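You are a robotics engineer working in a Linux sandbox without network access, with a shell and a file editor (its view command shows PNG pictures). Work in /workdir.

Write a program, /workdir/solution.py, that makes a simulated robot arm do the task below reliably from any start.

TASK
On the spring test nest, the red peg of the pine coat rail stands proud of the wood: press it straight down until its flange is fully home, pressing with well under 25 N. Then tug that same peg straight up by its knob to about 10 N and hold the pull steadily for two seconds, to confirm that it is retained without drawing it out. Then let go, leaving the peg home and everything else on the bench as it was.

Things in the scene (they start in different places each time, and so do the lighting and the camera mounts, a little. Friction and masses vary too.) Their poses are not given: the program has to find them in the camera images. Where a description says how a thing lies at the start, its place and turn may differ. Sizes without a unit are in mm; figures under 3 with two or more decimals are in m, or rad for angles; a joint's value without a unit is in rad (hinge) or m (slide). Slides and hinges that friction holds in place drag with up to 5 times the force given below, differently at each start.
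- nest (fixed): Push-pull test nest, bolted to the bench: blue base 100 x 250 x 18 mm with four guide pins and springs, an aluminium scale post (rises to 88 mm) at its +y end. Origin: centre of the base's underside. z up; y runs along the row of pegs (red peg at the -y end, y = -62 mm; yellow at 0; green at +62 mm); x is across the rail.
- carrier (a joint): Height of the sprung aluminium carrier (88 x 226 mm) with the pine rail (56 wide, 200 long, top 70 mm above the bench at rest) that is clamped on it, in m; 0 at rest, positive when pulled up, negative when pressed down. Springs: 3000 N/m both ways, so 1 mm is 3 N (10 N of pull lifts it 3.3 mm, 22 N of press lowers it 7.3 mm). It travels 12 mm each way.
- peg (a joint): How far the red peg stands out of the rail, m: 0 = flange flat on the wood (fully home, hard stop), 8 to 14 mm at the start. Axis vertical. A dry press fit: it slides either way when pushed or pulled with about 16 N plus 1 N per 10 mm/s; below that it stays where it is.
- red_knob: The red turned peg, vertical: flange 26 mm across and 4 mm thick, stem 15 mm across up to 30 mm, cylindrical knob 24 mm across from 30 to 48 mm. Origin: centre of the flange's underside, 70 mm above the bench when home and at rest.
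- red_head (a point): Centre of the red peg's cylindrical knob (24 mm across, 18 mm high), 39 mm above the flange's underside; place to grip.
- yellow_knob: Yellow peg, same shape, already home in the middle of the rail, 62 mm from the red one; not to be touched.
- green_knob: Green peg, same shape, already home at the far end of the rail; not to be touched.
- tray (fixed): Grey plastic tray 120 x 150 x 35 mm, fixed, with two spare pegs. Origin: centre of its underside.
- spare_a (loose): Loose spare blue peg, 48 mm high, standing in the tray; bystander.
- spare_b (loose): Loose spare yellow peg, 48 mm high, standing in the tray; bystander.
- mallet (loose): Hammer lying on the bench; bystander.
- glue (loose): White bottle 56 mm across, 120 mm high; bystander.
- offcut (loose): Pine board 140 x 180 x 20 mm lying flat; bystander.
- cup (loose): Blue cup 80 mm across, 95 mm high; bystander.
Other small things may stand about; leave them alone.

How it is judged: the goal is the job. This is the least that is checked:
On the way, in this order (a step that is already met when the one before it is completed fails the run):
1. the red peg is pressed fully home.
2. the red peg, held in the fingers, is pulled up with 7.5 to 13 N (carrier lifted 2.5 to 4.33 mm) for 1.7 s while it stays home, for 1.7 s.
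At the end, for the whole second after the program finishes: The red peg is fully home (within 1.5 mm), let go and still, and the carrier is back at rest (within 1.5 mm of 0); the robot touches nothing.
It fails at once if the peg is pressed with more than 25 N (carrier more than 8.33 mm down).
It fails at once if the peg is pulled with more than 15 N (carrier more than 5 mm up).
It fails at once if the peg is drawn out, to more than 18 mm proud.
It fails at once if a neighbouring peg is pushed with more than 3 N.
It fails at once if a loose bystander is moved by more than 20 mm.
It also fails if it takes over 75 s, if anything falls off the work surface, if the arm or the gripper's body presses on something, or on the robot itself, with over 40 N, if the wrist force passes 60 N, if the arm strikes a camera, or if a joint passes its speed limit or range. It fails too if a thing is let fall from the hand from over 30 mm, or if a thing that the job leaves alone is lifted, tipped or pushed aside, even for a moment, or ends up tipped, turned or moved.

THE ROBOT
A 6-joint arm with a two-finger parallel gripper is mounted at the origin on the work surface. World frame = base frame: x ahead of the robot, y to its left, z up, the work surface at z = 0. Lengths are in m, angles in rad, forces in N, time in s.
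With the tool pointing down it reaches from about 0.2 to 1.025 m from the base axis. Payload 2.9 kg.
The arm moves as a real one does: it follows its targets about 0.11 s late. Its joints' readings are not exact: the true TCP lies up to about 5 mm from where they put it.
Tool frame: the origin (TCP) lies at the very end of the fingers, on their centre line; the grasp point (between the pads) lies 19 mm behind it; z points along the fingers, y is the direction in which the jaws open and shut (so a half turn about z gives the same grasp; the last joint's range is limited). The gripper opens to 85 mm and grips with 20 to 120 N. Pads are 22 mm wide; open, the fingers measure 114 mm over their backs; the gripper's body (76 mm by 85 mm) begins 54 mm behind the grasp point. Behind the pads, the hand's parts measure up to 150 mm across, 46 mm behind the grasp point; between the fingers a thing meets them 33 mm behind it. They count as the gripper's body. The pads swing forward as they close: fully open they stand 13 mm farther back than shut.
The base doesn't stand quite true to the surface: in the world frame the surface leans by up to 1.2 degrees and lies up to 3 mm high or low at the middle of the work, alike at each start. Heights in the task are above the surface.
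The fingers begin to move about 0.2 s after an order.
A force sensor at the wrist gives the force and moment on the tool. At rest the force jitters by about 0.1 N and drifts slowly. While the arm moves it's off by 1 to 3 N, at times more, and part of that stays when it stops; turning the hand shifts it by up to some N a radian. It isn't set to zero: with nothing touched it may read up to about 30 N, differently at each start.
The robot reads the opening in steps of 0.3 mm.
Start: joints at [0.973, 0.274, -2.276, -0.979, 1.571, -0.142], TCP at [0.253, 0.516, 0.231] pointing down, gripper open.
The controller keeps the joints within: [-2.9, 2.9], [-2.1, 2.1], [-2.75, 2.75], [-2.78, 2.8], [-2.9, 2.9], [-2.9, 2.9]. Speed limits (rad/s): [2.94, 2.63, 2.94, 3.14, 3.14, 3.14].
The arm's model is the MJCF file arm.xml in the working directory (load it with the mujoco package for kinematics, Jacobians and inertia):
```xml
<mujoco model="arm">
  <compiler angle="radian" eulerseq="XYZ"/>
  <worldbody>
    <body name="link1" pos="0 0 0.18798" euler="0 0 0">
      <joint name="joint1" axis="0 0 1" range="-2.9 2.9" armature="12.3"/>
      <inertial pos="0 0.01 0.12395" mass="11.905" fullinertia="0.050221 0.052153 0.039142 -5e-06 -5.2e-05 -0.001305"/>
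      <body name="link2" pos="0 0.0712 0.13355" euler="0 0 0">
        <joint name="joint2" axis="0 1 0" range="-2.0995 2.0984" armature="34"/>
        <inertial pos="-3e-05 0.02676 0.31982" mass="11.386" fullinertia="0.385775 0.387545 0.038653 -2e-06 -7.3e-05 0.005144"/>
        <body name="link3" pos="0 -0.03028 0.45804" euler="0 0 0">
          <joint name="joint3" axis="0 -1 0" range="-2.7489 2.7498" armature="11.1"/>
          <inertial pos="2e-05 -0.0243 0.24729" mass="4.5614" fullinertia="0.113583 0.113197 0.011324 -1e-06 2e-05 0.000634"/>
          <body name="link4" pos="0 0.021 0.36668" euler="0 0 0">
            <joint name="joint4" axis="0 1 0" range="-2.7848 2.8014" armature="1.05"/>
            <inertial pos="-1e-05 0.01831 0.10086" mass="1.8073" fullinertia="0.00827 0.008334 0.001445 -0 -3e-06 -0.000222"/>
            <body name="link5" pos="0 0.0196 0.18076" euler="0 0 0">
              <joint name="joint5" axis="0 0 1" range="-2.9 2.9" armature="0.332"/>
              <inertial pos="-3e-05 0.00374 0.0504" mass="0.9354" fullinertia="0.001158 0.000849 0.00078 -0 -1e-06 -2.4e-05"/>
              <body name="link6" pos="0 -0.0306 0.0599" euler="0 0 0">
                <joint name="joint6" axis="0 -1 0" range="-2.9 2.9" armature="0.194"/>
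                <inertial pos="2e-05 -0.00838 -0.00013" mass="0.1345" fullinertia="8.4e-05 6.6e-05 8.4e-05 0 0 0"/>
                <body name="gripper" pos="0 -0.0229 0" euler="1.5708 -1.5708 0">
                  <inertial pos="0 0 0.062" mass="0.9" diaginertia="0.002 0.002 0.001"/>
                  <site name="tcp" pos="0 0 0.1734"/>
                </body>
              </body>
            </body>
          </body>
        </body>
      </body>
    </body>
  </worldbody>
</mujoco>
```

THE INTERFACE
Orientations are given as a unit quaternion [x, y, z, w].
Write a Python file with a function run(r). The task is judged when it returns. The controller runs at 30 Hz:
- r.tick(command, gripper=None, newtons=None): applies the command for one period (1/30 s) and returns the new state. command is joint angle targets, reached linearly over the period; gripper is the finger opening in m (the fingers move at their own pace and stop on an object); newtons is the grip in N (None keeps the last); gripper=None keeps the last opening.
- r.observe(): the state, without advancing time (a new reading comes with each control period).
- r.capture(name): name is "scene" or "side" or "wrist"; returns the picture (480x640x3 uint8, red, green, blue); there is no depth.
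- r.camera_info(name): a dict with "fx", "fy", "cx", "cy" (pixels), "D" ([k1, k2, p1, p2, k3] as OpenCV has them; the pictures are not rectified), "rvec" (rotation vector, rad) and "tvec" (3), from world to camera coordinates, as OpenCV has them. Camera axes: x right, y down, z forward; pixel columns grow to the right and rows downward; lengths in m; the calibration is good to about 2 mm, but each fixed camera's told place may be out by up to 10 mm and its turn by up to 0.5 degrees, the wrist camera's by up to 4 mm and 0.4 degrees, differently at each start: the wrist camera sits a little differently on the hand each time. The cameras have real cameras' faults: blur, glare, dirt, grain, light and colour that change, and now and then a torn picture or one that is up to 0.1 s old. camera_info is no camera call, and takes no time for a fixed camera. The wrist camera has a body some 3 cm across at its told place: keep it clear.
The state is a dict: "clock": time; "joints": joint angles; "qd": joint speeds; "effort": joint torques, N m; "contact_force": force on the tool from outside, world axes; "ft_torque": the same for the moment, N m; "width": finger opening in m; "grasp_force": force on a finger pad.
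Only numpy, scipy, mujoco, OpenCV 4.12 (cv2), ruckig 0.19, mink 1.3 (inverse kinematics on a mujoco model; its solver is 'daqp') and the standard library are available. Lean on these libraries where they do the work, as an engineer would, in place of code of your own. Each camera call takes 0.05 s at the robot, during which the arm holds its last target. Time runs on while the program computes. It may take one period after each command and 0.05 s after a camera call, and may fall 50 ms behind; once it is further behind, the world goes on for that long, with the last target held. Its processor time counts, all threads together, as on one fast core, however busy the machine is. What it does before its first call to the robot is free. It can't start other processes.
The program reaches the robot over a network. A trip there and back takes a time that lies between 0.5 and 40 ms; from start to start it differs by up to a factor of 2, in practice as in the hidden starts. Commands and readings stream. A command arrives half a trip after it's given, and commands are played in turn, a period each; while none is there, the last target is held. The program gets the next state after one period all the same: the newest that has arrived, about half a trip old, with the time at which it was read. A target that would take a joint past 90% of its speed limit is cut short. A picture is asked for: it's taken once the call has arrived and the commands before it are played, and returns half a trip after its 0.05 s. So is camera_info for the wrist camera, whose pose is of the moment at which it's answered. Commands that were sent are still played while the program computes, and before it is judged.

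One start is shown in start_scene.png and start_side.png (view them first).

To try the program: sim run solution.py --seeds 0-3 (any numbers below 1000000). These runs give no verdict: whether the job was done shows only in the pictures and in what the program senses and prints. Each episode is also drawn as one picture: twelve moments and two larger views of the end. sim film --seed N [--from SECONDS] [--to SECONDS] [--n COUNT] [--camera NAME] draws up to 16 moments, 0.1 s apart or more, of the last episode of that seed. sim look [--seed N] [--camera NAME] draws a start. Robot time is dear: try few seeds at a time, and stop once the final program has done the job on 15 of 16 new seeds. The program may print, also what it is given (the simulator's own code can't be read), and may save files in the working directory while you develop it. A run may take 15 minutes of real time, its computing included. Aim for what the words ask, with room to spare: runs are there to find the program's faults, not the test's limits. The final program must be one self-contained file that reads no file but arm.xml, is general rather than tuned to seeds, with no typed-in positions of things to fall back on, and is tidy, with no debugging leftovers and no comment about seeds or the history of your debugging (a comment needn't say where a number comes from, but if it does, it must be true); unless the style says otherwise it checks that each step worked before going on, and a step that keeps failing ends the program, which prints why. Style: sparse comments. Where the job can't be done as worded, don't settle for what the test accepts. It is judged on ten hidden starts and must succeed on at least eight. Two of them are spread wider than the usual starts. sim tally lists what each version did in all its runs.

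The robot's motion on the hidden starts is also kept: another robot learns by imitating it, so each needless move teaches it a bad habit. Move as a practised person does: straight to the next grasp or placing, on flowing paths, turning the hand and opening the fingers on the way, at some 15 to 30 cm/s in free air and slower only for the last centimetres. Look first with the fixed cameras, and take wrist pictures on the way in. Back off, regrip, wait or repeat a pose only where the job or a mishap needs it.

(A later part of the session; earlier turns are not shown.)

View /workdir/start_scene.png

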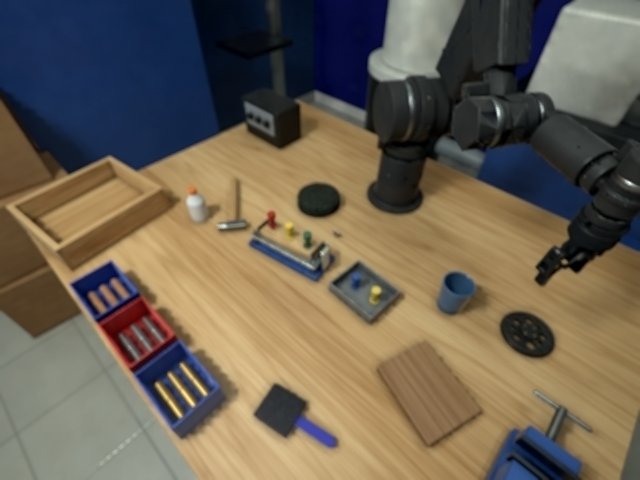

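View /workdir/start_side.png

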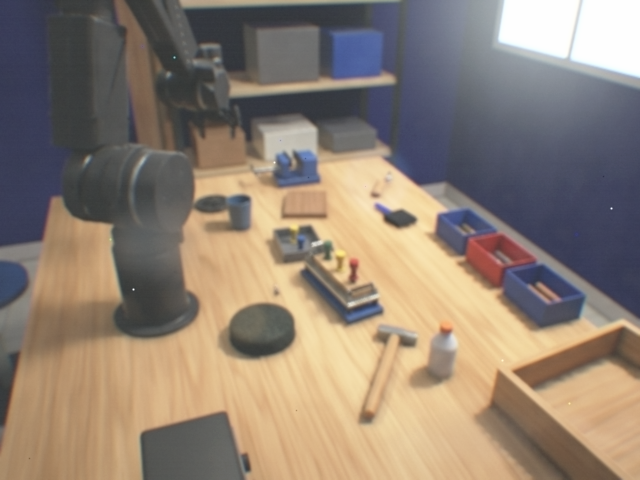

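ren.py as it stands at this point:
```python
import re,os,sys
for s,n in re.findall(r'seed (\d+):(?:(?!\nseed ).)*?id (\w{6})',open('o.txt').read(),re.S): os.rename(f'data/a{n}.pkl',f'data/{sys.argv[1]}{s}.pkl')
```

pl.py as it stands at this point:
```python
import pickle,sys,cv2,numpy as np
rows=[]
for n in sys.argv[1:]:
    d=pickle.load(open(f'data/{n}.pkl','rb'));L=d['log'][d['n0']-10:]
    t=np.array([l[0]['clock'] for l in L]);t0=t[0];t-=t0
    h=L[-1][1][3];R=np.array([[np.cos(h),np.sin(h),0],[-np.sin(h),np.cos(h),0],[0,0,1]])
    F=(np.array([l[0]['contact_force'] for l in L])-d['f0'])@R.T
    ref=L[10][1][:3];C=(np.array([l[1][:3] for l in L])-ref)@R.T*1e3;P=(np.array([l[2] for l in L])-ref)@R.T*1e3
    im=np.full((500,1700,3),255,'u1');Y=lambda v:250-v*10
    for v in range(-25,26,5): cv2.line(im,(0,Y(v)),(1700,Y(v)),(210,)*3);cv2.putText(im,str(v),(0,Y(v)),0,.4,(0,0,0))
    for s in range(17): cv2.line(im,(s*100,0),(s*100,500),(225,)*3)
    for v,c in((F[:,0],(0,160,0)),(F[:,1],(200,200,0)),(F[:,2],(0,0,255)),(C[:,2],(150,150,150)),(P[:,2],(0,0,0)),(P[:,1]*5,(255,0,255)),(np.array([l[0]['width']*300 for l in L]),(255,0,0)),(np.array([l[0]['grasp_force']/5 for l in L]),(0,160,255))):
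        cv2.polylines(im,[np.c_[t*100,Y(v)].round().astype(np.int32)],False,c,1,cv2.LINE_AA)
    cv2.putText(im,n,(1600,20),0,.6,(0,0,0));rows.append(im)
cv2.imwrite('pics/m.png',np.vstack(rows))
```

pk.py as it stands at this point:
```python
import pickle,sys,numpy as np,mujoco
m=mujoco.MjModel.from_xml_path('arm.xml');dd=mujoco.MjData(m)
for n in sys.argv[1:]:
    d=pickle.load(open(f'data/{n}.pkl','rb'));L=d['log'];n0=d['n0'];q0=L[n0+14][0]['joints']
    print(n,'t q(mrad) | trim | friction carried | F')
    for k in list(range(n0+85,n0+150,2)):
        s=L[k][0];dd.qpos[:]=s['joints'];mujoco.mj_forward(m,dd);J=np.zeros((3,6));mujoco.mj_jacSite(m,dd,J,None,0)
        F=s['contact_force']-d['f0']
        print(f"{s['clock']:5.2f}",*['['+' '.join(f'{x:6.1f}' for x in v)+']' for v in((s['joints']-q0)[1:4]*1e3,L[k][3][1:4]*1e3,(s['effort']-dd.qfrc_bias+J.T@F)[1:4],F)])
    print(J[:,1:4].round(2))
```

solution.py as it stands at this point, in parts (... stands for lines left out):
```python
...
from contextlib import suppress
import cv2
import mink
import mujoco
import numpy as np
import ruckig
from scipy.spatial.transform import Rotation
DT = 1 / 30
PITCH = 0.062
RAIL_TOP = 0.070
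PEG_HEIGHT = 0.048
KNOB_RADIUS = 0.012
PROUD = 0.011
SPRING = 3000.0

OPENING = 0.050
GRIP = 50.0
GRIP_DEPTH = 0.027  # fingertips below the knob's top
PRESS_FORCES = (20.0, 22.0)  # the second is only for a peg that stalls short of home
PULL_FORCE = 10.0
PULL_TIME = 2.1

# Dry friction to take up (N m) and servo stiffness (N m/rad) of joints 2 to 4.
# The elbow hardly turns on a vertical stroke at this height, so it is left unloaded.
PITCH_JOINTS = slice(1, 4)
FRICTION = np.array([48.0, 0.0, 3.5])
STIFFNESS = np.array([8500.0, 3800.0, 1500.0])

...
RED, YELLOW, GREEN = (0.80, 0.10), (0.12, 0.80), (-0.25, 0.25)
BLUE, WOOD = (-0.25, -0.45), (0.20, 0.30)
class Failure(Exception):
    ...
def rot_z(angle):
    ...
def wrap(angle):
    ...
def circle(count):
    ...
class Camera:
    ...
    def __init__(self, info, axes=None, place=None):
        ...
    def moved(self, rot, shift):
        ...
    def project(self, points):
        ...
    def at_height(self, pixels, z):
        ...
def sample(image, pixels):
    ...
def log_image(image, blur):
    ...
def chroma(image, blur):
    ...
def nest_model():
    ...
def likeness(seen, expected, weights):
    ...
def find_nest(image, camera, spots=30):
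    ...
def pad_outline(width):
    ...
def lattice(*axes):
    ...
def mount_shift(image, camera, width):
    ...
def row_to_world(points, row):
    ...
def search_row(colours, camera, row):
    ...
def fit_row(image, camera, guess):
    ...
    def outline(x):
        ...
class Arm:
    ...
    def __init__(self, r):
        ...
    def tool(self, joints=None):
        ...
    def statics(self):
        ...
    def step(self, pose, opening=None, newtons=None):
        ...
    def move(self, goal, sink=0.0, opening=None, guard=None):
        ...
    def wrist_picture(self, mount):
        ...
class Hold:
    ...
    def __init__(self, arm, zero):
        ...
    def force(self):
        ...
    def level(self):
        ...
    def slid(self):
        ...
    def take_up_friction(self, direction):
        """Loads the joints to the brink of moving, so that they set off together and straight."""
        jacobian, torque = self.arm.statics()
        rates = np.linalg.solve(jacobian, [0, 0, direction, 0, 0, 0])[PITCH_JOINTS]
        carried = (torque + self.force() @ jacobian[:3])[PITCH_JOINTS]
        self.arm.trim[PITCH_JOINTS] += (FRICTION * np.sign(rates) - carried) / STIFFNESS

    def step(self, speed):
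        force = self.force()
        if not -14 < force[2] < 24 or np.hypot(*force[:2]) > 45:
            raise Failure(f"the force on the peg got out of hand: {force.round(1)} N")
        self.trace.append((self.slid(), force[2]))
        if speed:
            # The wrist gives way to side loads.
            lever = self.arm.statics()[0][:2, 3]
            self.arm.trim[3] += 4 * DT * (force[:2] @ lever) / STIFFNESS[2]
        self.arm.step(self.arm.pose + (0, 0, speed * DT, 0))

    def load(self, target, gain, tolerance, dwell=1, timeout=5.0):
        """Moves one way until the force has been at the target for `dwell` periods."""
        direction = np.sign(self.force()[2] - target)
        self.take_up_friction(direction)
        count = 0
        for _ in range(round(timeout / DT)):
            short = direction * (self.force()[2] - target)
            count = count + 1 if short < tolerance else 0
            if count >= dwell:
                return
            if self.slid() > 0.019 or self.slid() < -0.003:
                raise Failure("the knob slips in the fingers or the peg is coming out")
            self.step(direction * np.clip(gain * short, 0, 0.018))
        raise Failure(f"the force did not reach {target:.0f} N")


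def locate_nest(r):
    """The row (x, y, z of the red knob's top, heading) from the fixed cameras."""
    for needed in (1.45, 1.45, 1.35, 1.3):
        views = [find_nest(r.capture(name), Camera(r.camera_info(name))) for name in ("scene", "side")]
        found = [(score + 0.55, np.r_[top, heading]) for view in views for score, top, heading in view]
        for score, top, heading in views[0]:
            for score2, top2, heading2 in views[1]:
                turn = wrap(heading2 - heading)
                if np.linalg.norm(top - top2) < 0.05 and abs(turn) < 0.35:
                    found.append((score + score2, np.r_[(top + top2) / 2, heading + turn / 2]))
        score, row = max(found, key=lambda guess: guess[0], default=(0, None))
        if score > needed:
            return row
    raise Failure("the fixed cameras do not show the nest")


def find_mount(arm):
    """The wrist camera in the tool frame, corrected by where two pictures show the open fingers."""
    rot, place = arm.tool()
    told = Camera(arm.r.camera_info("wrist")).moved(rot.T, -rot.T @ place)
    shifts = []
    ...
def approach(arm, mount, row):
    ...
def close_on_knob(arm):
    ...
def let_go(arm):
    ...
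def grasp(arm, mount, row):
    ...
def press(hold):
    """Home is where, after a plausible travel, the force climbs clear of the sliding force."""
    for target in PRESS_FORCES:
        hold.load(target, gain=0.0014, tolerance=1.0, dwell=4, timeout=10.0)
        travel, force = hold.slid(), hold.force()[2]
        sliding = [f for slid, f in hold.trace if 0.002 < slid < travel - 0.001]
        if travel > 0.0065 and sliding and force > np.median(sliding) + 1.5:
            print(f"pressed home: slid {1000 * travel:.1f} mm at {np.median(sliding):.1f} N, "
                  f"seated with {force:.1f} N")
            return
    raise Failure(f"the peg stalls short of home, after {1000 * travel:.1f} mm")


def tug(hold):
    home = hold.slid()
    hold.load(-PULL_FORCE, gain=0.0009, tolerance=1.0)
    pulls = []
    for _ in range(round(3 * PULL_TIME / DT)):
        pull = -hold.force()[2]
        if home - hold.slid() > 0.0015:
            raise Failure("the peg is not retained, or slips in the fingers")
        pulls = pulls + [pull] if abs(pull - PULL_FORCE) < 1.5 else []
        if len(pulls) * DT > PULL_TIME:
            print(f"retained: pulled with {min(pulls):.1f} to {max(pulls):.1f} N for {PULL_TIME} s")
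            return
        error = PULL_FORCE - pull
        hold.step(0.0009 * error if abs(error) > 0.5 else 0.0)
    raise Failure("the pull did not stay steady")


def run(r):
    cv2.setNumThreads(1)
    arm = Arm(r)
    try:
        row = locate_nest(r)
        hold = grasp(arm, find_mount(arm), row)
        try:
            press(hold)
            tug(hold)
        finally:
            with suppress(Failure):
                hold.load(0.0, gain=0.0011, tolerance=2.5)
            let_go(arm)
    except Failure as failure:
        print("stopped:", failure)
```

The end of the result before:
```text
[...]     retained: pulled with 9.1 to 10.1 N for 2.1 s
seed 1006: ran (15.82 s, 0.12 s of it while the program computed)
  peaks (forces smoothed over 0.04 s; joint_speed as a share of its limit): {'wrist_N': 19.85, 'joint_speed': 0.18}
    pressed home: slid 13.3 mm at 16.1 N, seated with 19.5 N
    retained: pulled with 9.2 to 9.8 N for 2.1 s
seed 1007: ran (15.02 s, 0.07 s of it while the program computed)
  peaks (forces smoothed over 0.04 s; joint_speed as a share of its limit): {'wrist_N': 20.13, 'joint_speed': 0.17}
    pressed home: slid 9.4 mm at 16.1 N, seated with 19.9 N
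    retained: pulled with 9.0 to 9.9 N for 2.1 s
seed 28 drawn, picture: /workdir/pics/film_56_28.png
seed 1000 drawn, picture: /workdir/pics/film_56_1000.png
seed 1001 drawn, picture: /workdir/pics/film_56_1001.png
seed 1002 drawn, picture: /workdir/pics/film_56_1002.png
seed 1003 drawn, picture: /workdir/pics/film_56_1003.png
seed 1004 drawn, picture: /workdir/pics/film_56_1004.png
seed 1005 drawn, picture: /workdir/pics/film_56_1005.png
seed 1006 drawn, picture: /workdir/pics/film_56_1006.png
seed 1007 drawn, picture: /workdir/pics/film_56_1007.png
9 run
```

```bash
cd /workdir; cat solution.py dbg.py > probe.py; sim run probe.py --seeds 1001,1004 | tee o.txt; python ren.py g; python pl.py g1001 g1004; sed -i 's/n0+85,n0+150,2/n0+100,min(n0+170,len(L)),2/' pk.py; python pk.py g1001
```

View /workdir/pics/m.png

```text
seed 1001: ran (12.86 s, 0.11 s of it while the program computed)
  peaks (forces smoothed over 0.04 s; joint_speed as a share of its limit): {'wrist_N': 20.13, 'joint_speed': 0.25}
  printed:
    mount [ 2.25 -2.75 -0.5 ] 0.67
    mount [ 2.25 -2.75 -0.5 ] 0.67
    fit [505.1  29.3 127.  109.9] guess [503.  25. 129. 110.]
    fit [505.5  29.9 127.4 110.2] guess [505.  29. 127. 110.]
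    pressed home: slid 13.5 mm at 16.3 N, seated with 20.1 N
    stopped: the force on the peg got out of hand: [ -1.7   2.1 -14.1] N
    id b595c3
seed 1004: ran (12.42 s, 0.19 s of it while the program computed)
  peaks (forces smoothed over 0.04 s; joint_speed as a share of its limit): {'wrist_N': 20.13, 'joint_speed': 0.23}
  printed:
    mount [ 1.75 -0.75  3.75] 0.8
    mount [ 2.   -0.75  3.5 ] 0.8
    fit [499.   73.6 126.2  83.9] guess [502.  67. 129.  84.]
    fit [499.4  73.8 125.2  83.9] guess [499.  74. 126.  84.]
    pressed home: slid 12.6 mm at 16.3 N, seated with 19.8 N
    stopped: the force on the peg got out of hand: [ -2.2   1.5 -14.5] N
    id 33c2c2
seed 1001 drawn, picture: /workdir/pics/film_58_1001.png
seed 1004 drawn, picture: /workdir/pics/film_58_1004.png
2 run
g1001 t q(mrad) | trim | friction carried | F
 8.04 [  71.1    0.1  -71.0] [   5.7    3.5    0.5] [  50.7   10.8   -6.4] [   2.2    2.1   16.2]
 8.11 [  72.5    0.1  -72.3] [   5.7    3.5    0.4] [  50.6   10.9   -6.3] [   1.8    2.0   16.8]
 8.18 [  73.8    0.1  -73.9] [   5.7    3.5    0.3] [  50.1   10.9   -6.3] [   1.1    1.9   17.7]
 8.24 [  75.1    0.1  -75.2] [   5.7    3.5    0.3] [  48.7   11.1   -6.2] [   1.0    1.7   18.4]
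 8.31 [  76.1    0.1  -76.3] [   5.7    3.5    0.3] [  47.7   11.4   -6.3] [   1.0    1.8   19.4]
 8.38 [  76.9    0.1  -77.1] [   5.7    3.5    0.2] [  47.5   11.3   -6.2] [   0.6    2.0   20.0]
 8.44 [  77.3    0.2  -77.6] [  -5.5    0.6    6.7] [  47.5   11.4   -6.2] [   0.6    1.9   20.1]
 8.51 [  77.4    0.1  -77.6] [  -5.5    0.6    6.7] [ -60.9    2.7    1.5] [   0.5    1.9   20.1]
 8.57 [  75.8    0.1  -76.5] [  -5.5    0.6    6.7] [ -74.0   -2.6    7.7] [  -2.0    2.0   18.2]
 8.64 [  71.5    0.2  -71.4] [  -5.5    0.6    6.7] [ -58.3   -1.8    6.2] [   2.0    2.4   15.5]
 8.71 [  66.5    0.1  -66.3] [  -5.5    0.6    6.7] [ -49.9   -3.5    6.4] [   1.4    2.0   11.5]
 8.78 [  61.6    0.1  -61.2] [  -5.5    0.6    6.6] [ -49.7   -4.1    6.3] [   2.2    1.7    8.6]
 8.84 [  57.1    0.1  -56.4] [  -5.5    0.6    6.5] [ -50.9   -4.5    6.4] [   3.3    2.1    5.2]
 8.91 [  52.8    0.1  -51.8] [  -5.5    0.6    6.4] [ -55.3   -4.2    6.9] [   5.0    2.2    2.3]
 8.97 [  48.4    0.1  -46.9] [  -5.5    0.6    6.1] [ -47.2   -3.5    6.1] [   7.8    2.3   -1.4]
 9.04 [  44.6    0.1  -43.3] [  -5.5    0.6    5.9] [ -43.0   -5.2    6.2] [   6.1    1.7   -3.8]
 9.11 [  41.9    0.1  -40.7] [  -5.5    0.6    5.6] [ -43.2   -5.9    6.2] [   5.9    2.2   -6.1]
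 9.18 [  40.2   -0.0  -38.9] [  -5.5    0.6    5.4] [ -45.3   -6.0    6.2] [   6.3    2.0   -7.4]
 9.24 [  39.1    0.0  -37.8] [  -5.5    0.6    5.1] [ -47.0   -6.2    6.3] [   6.4    2.1   -8.2]
 9.31 [  38.4    0.0  -37.1] [  -5.5    0.6    4.9] [ -48.3   -6.2    6.2] [   6.5    2.1   -8.4]
 9.38 [  38.0    0.0  -36.6] [  -5.5    0.6    4.6] [ -49.0   -6.4    6.3] [   6.5    2.2   -9.0]
 9.44 [  37.7    0.0  -36.4] [  -5.5    0.6    4.4] [ -49.3   -6.6    6.3] [   6.2    2.2   -9.3]
 9.51 [  37.4    0.1  -36.3] [  -5.5    0.6    4.2] [ -49.3   -7.1    6.3] [   5.4    2.0   -9.4]
 9.57 [  37.3    0.0  -36.1] [  -5.5    0.6    4.1] [ -49.4   -7.5    6.3] [   4.9    2.0   -9.6]
 9.64 [  37.1    0.0  -36.1] [  -5.5    0.6    4.1] [ -49.2   -7.7    6.3] [   4.5    1.9   -9.7]
 9.71 [  37.1    0.0  -36.1] [  -5.5    0.6    4.1] [ -51.6   -7.7    6.6] [   4.4    1.9   -9.7]
 9.78 [  36.8   -0.0  -35.6] [  -5.5    0.6    4.1] [ -50.5   -7.2    6.2] [   5.3    2.1  -10.1]
 9.84 [  36.4    0.0  -35.5] [  -5.5    0.6    4.1] [ -48.1   -8.1    6.4] [   3.8    2.0  -10.3]
 9.91 [  36.0    0.0  -35.0] [  -5.5    0.6    4.1] [ -55.0   -6.9    6.2] [   5.5    2.1  -10.7]
 9.97 [  35.3   -0.0  -34.5] [  -5.5    0.6    3.9] [ -47.3   -8.2    6.4] [   3.5    2.1  -11.3]
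10.04 [  34.7   -0.0  -33.9] [  -5.5    0.6    3.7] [ -53.0   -8.0    6.4] [   3.4    2.0  -12.0]
10.11 [  33.8   -0.0  -33.2] [  -5.5    0.6    3.6] [ -51.7   -8.4    6.4] [   2.4    2.1  -12.8]
10.18 [  32.8   -0.1  -32.8] [  -5.5    0.6    3.5] [ -48.3   -9.6    6.3] [  -0.2    2.0  -13.5]
10.24 [  32.1   -0.2  -32.6] [   5.6    3.3   -3.0] [ -45.9  -10.8    6.3] [  -3.0    2.0  -14.4]
10.31 [  32.0   -0.1  -32.6] [   5.6    3.3   -3.0] [  37.1   -2.8   -0.3] [  -3.7    2.0  -14.4]
[[-0.23  0.59 -0.23]
 [ 0.02 -0.06  0.02]
 [-0.5   0.22 -0.24]]
```

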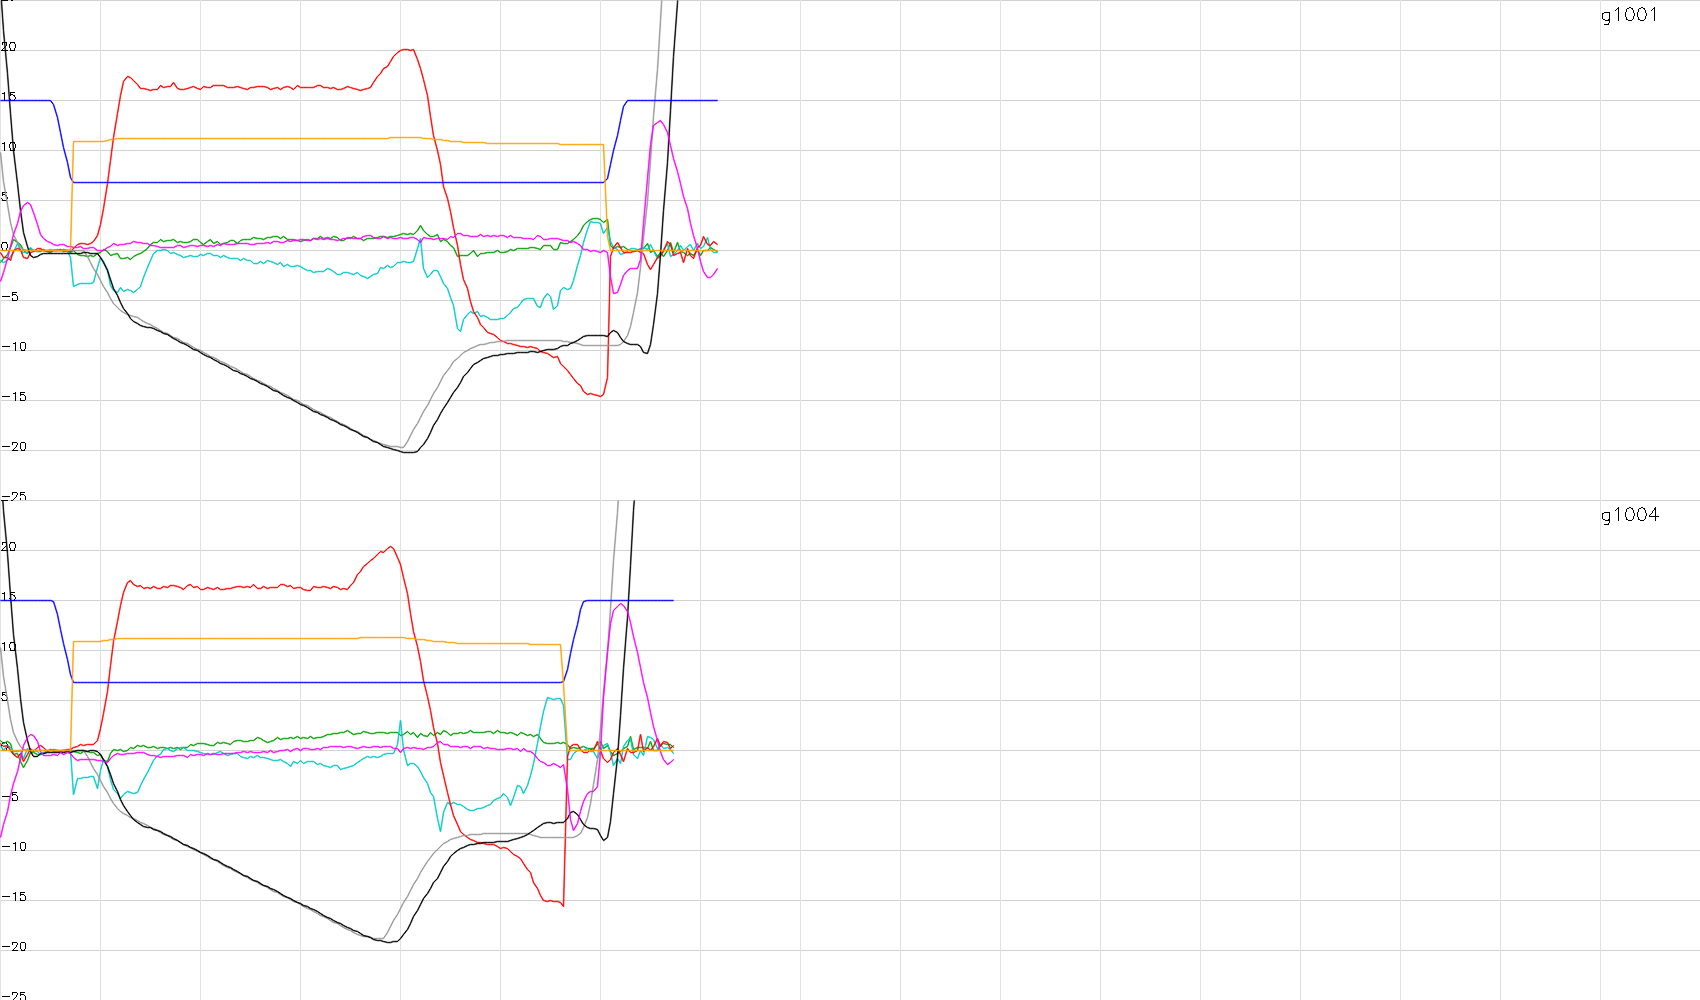

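```bash
cd /workdir; cat > pi.py <<'E'
import pickle,sys
from solution import *
class R:
    def observe(s): return s.s
    def tick(s,q,*a): s.q=q.copy();return s.s
rows=[]
for n in sys.argv[1:]:
    d=pickle.load(open(f'data/{n}.pkl','rb'));L=d['log'];n0=d['n0']
    r=R();r.s=L[0][0];a=Arm(r);Q=[];T=[];X=[]
    for l in L:
        a.trim=l[3];r.s=l[0];a.step(l[1]);Q.append(r.q);J,t=a.statics();T.append(t);X.append((l[0]['contact_force']-d['f0'])@J[:3])
    Q,T,X=map(np.array,(Q,T,X));M=np.array([l[0]['joints'] for l in L]);t=np.array([l[0]['clock'] for l in L]);t-=t[n0]
    F=np.array([l[0]['contact_force'] for l in L])-d['f0']
    U=np.c_[tuple(np.interp(t-.125,t,Q[:,j]) for j in range(6))]
    I=T[:,1:4]-STIFFNESS*(U-M)[:,1:4]
    im=np.full((400,1700,3),255,'u1');Y=lambda v:200-v*9
    for v in range(-20,21,5): cv2.line(im,(0,Y(v)),(1700,Y(v)),(210,)*3);cv2.putText(im,str(v),(0,Y(v)),0,.4,(0,0,0))
    for v,c,w in((I[:,0]/4,(0,0,255),2),(I[:,1]/2,(255,0,0),2),(I[:,2],(0,0,0),2),(X[:,1],(0,0,255),1),(X[:,2],(255,0,0),1),(X[:,3],(0,0,0),1),(np.linalg.norm(F,axis=1),(0,160,0),1)):
        cv2.polylines(im,[np.c_[t*200,Y(v)].round().astype(np.int32)],False,c,w,cv2.LINE_AA)
    cv2.putText(im,n,(1600,20),0,.6,(0,0,0));rows.append(im)
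cv2.imwrite('pics/m.png',np.vstack(rows))
E
python pi.py g1001 g1004 g79 g8 g68
```

View /workdir/pics/m.png

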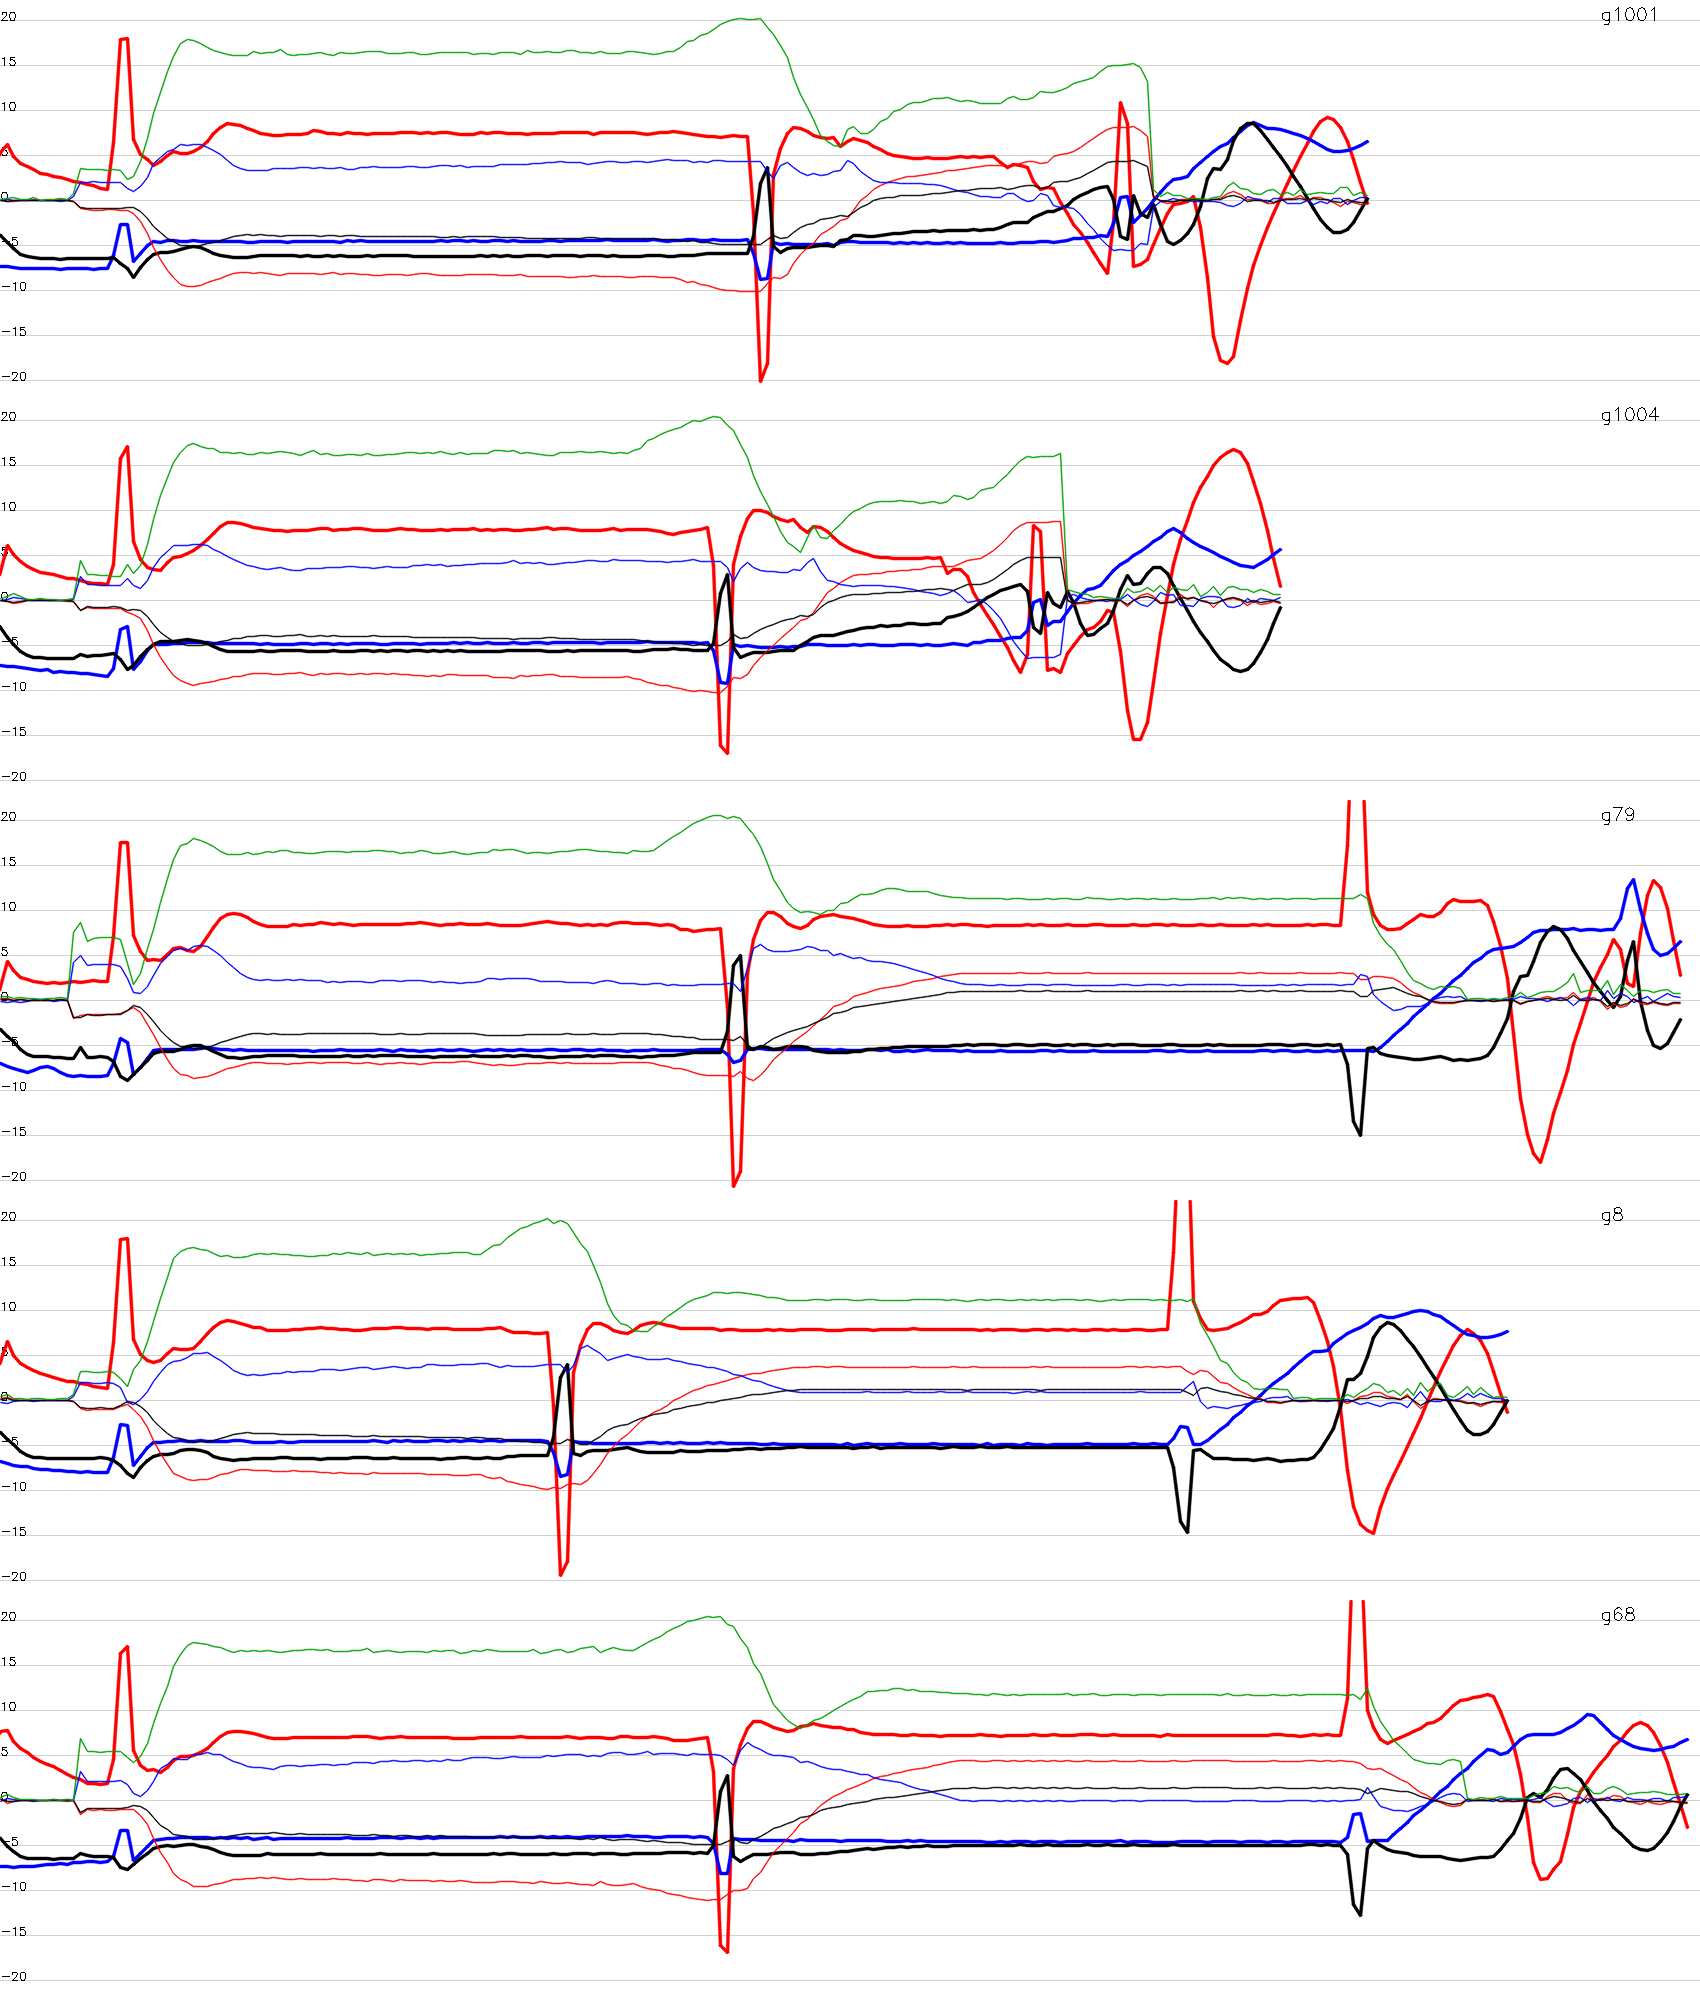

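```bash
cd /workdir; python - <<'E'
s=open('solution.py').read()
a=s.index("    def step(self, speed):");b=s.index("def locate_nest")
s=s[:a]+'''    def step(self, speed):
        force = self.force()
        self.trace.append((self.slid(), force[2]))
        if (speed > 0 and force[2] < -13.5) or (speed < 0 and force[2] > 24) or np.hypot(*force[:2]) > 45:
            raise Failure(f"the force on the peg got out of hand: {force.round(1)} N")
        if not -0.003 < self.slid() < 0.019:
            raise Failure("the knob slips in the fingers or the peg is coming out")
        if speed:
            # The wrist gives way to side loads.
            lever = self.arm.statics()[0][:2, 3]
            self.arm.trim[3] += 4 * DT * (force[:2] @ lever) / STIFFNESS[2]
        self.arm.step(self.arm.pose + (0, 0, speed * DT, 0))

    def push(self, target):
        """Goes down, slower as the force nears the target, until the force stays there."""
        self.take_up_friction(-1)
        count = 0
        for _ in range(round(10 / DT)):
            short = target - self.force()[2]
            count = count + 1 if short < 1.0 else 0
            if count >= 4:
                return
            self.step(-np.clip(0.0014 * short, 0, 0.018))
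        raise Failure(f"the press did not reach {target:.0f} N")

    def load(self, target):
        """Strains the springs to the target force and parks the joints there."""
        arm = self.arm
        direction = np.sign(self.force()[2] - target)
        self.take_up_friction(direction)
        for _ in range(round(4 / DT)):
            jacobian = arm.statics()[0]
            gap = (self.force()[2] - target) / SPRING
            if direction * (gap - STOP_TIME * jacobian[2] @ arm.state["qd"]) < 0.0001:
                # Any lead left in the targets would be chased by the servos' integrators under a pull.
                parked = arm.state["joints"] + np.linalg.solve(jacobian, [0, 0, gap, 0, 0, 0])
                arm.trim = parked - arm.config.q
                return
            self.step(direction * np.clip(2.7 * abs(gap), 0.003, 0.018))
        raise Failure(f"the force did not reach {target:.0f} N")


'''+s[b:]
a=s.index("def tug(");b=s.index("def run(")
s=s[:a]+'''def tug(hold):
    home = hold.slid()
    for _ in range(4):
        hold.load(-PULL_FORCE)
        for _ in range(5):
            hold.step(0.0)
        pulls = []
        while abs(hold.force()[2] + PULL_FORCE) < 1.5:
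            if home - hold.slid() > 0.0015:
                raise Failure("the peg is not retained, or slips in the fingers")
            pulls.append(-hold.force()[2])
            if len(pulls) * DT > PULL_TIME:
                print(f"retained: pulled with {min(pulls):.1f} to {max(pulls):.1f} N for {PULL_TIME} s")
                return
            hold.step(0.0)
    raise Failure("the pull did not stay steady")


'''+s[b:]
s=s.replace("hold.load(target, gain=0.0014, tolerance=1.0, dwell=4, timeout=10.0)","hold.push(target)").replace("hold.load(0.0, gain=0.0011, tolerance=2.5)","hold.load(0.0)")
s=s.replace("PULL_TIME = 2.1\n","PULL_TIME = 2.0\nSTOP_TIME = 0.07  # how long the arm runs on once it is parked\n")
open('solution.py','w').write(s)
E
cat solution.py dbg.py > probe.py; sim run probe.py --seeds 1001,1004,1000,79 | tee o.txt | grep -v -e mount -e fit; python ren.py h; python pl.py h1001 h1004 h1000 h79
```

View /workdir/pics/m.png

```text
seed 1001: ran (14.76 s, 0.11 s of it while the program computed)
  peaks (forces smoothed over 0.04 s; joint_speed as a share of its limit): {'wrist_N': 20.13, 'joint_speed': 0.25}
  printed:
    pressed home: slid 13.5 mm at 16.3 N, seated with 20.1 N
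    retained: pulled with 9.4 to 9.6 N for 2.0 s
    id 11ad28
seed 1004: ran (14.48 s, 0.19 s of it while the program computed)
  peaks (forces smoothed over 0.04 s; joint_speed as a share of its limit): {'wrist_N': 20.13, 'joint_speed': 0.23}
  printed:
    pressed home: slid 12.6 mm at 16.3 N, seated with 19.8 N
    retained: pulled with 9.6 to 9.8 N for 2.0 s
    id f2cae8
seed 1000: ran (16.62 s, 0.12 s of it while the program computed)
  peaks (forces smoothed over 0.04 s; joint_speed as a share of its limit): {'wrist_N': 20.06, 'joint_speed': 0.15}
  printed:
    pressed home: slid 11.7 mm at 16.2 N, seated with 19.9 N
    retained: pulled with 9.8 to 10.1 N for 2.0 s
    id 0d9b43
seed 79: ran (15.75 s, 0.12 s of it while the program computed)
  peaks (forces smoothed over 0.04 s; joint_speed as a share of its limit): {'wrist_N': 20.46, 'joint_speed': 0.26}
  printed:
    pressed home: slid 13.0 mm at 16.3 N, seated with 20.2 N
    retained: pulled with 9.7 to 10.0 N for 2.0 s
    id 74b0f0
seed 79 drawn, picture: /workdir/pics/film_62_79.png
seed 1000 drawn, picture: /workdir/pics/film_62_1000.png
seed 1001 drawn, picture: /workdir/pics/film_62_1001.png
seed 1004 drawn, picture: /workdir/pics/film_62_1004.png
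4 run
```

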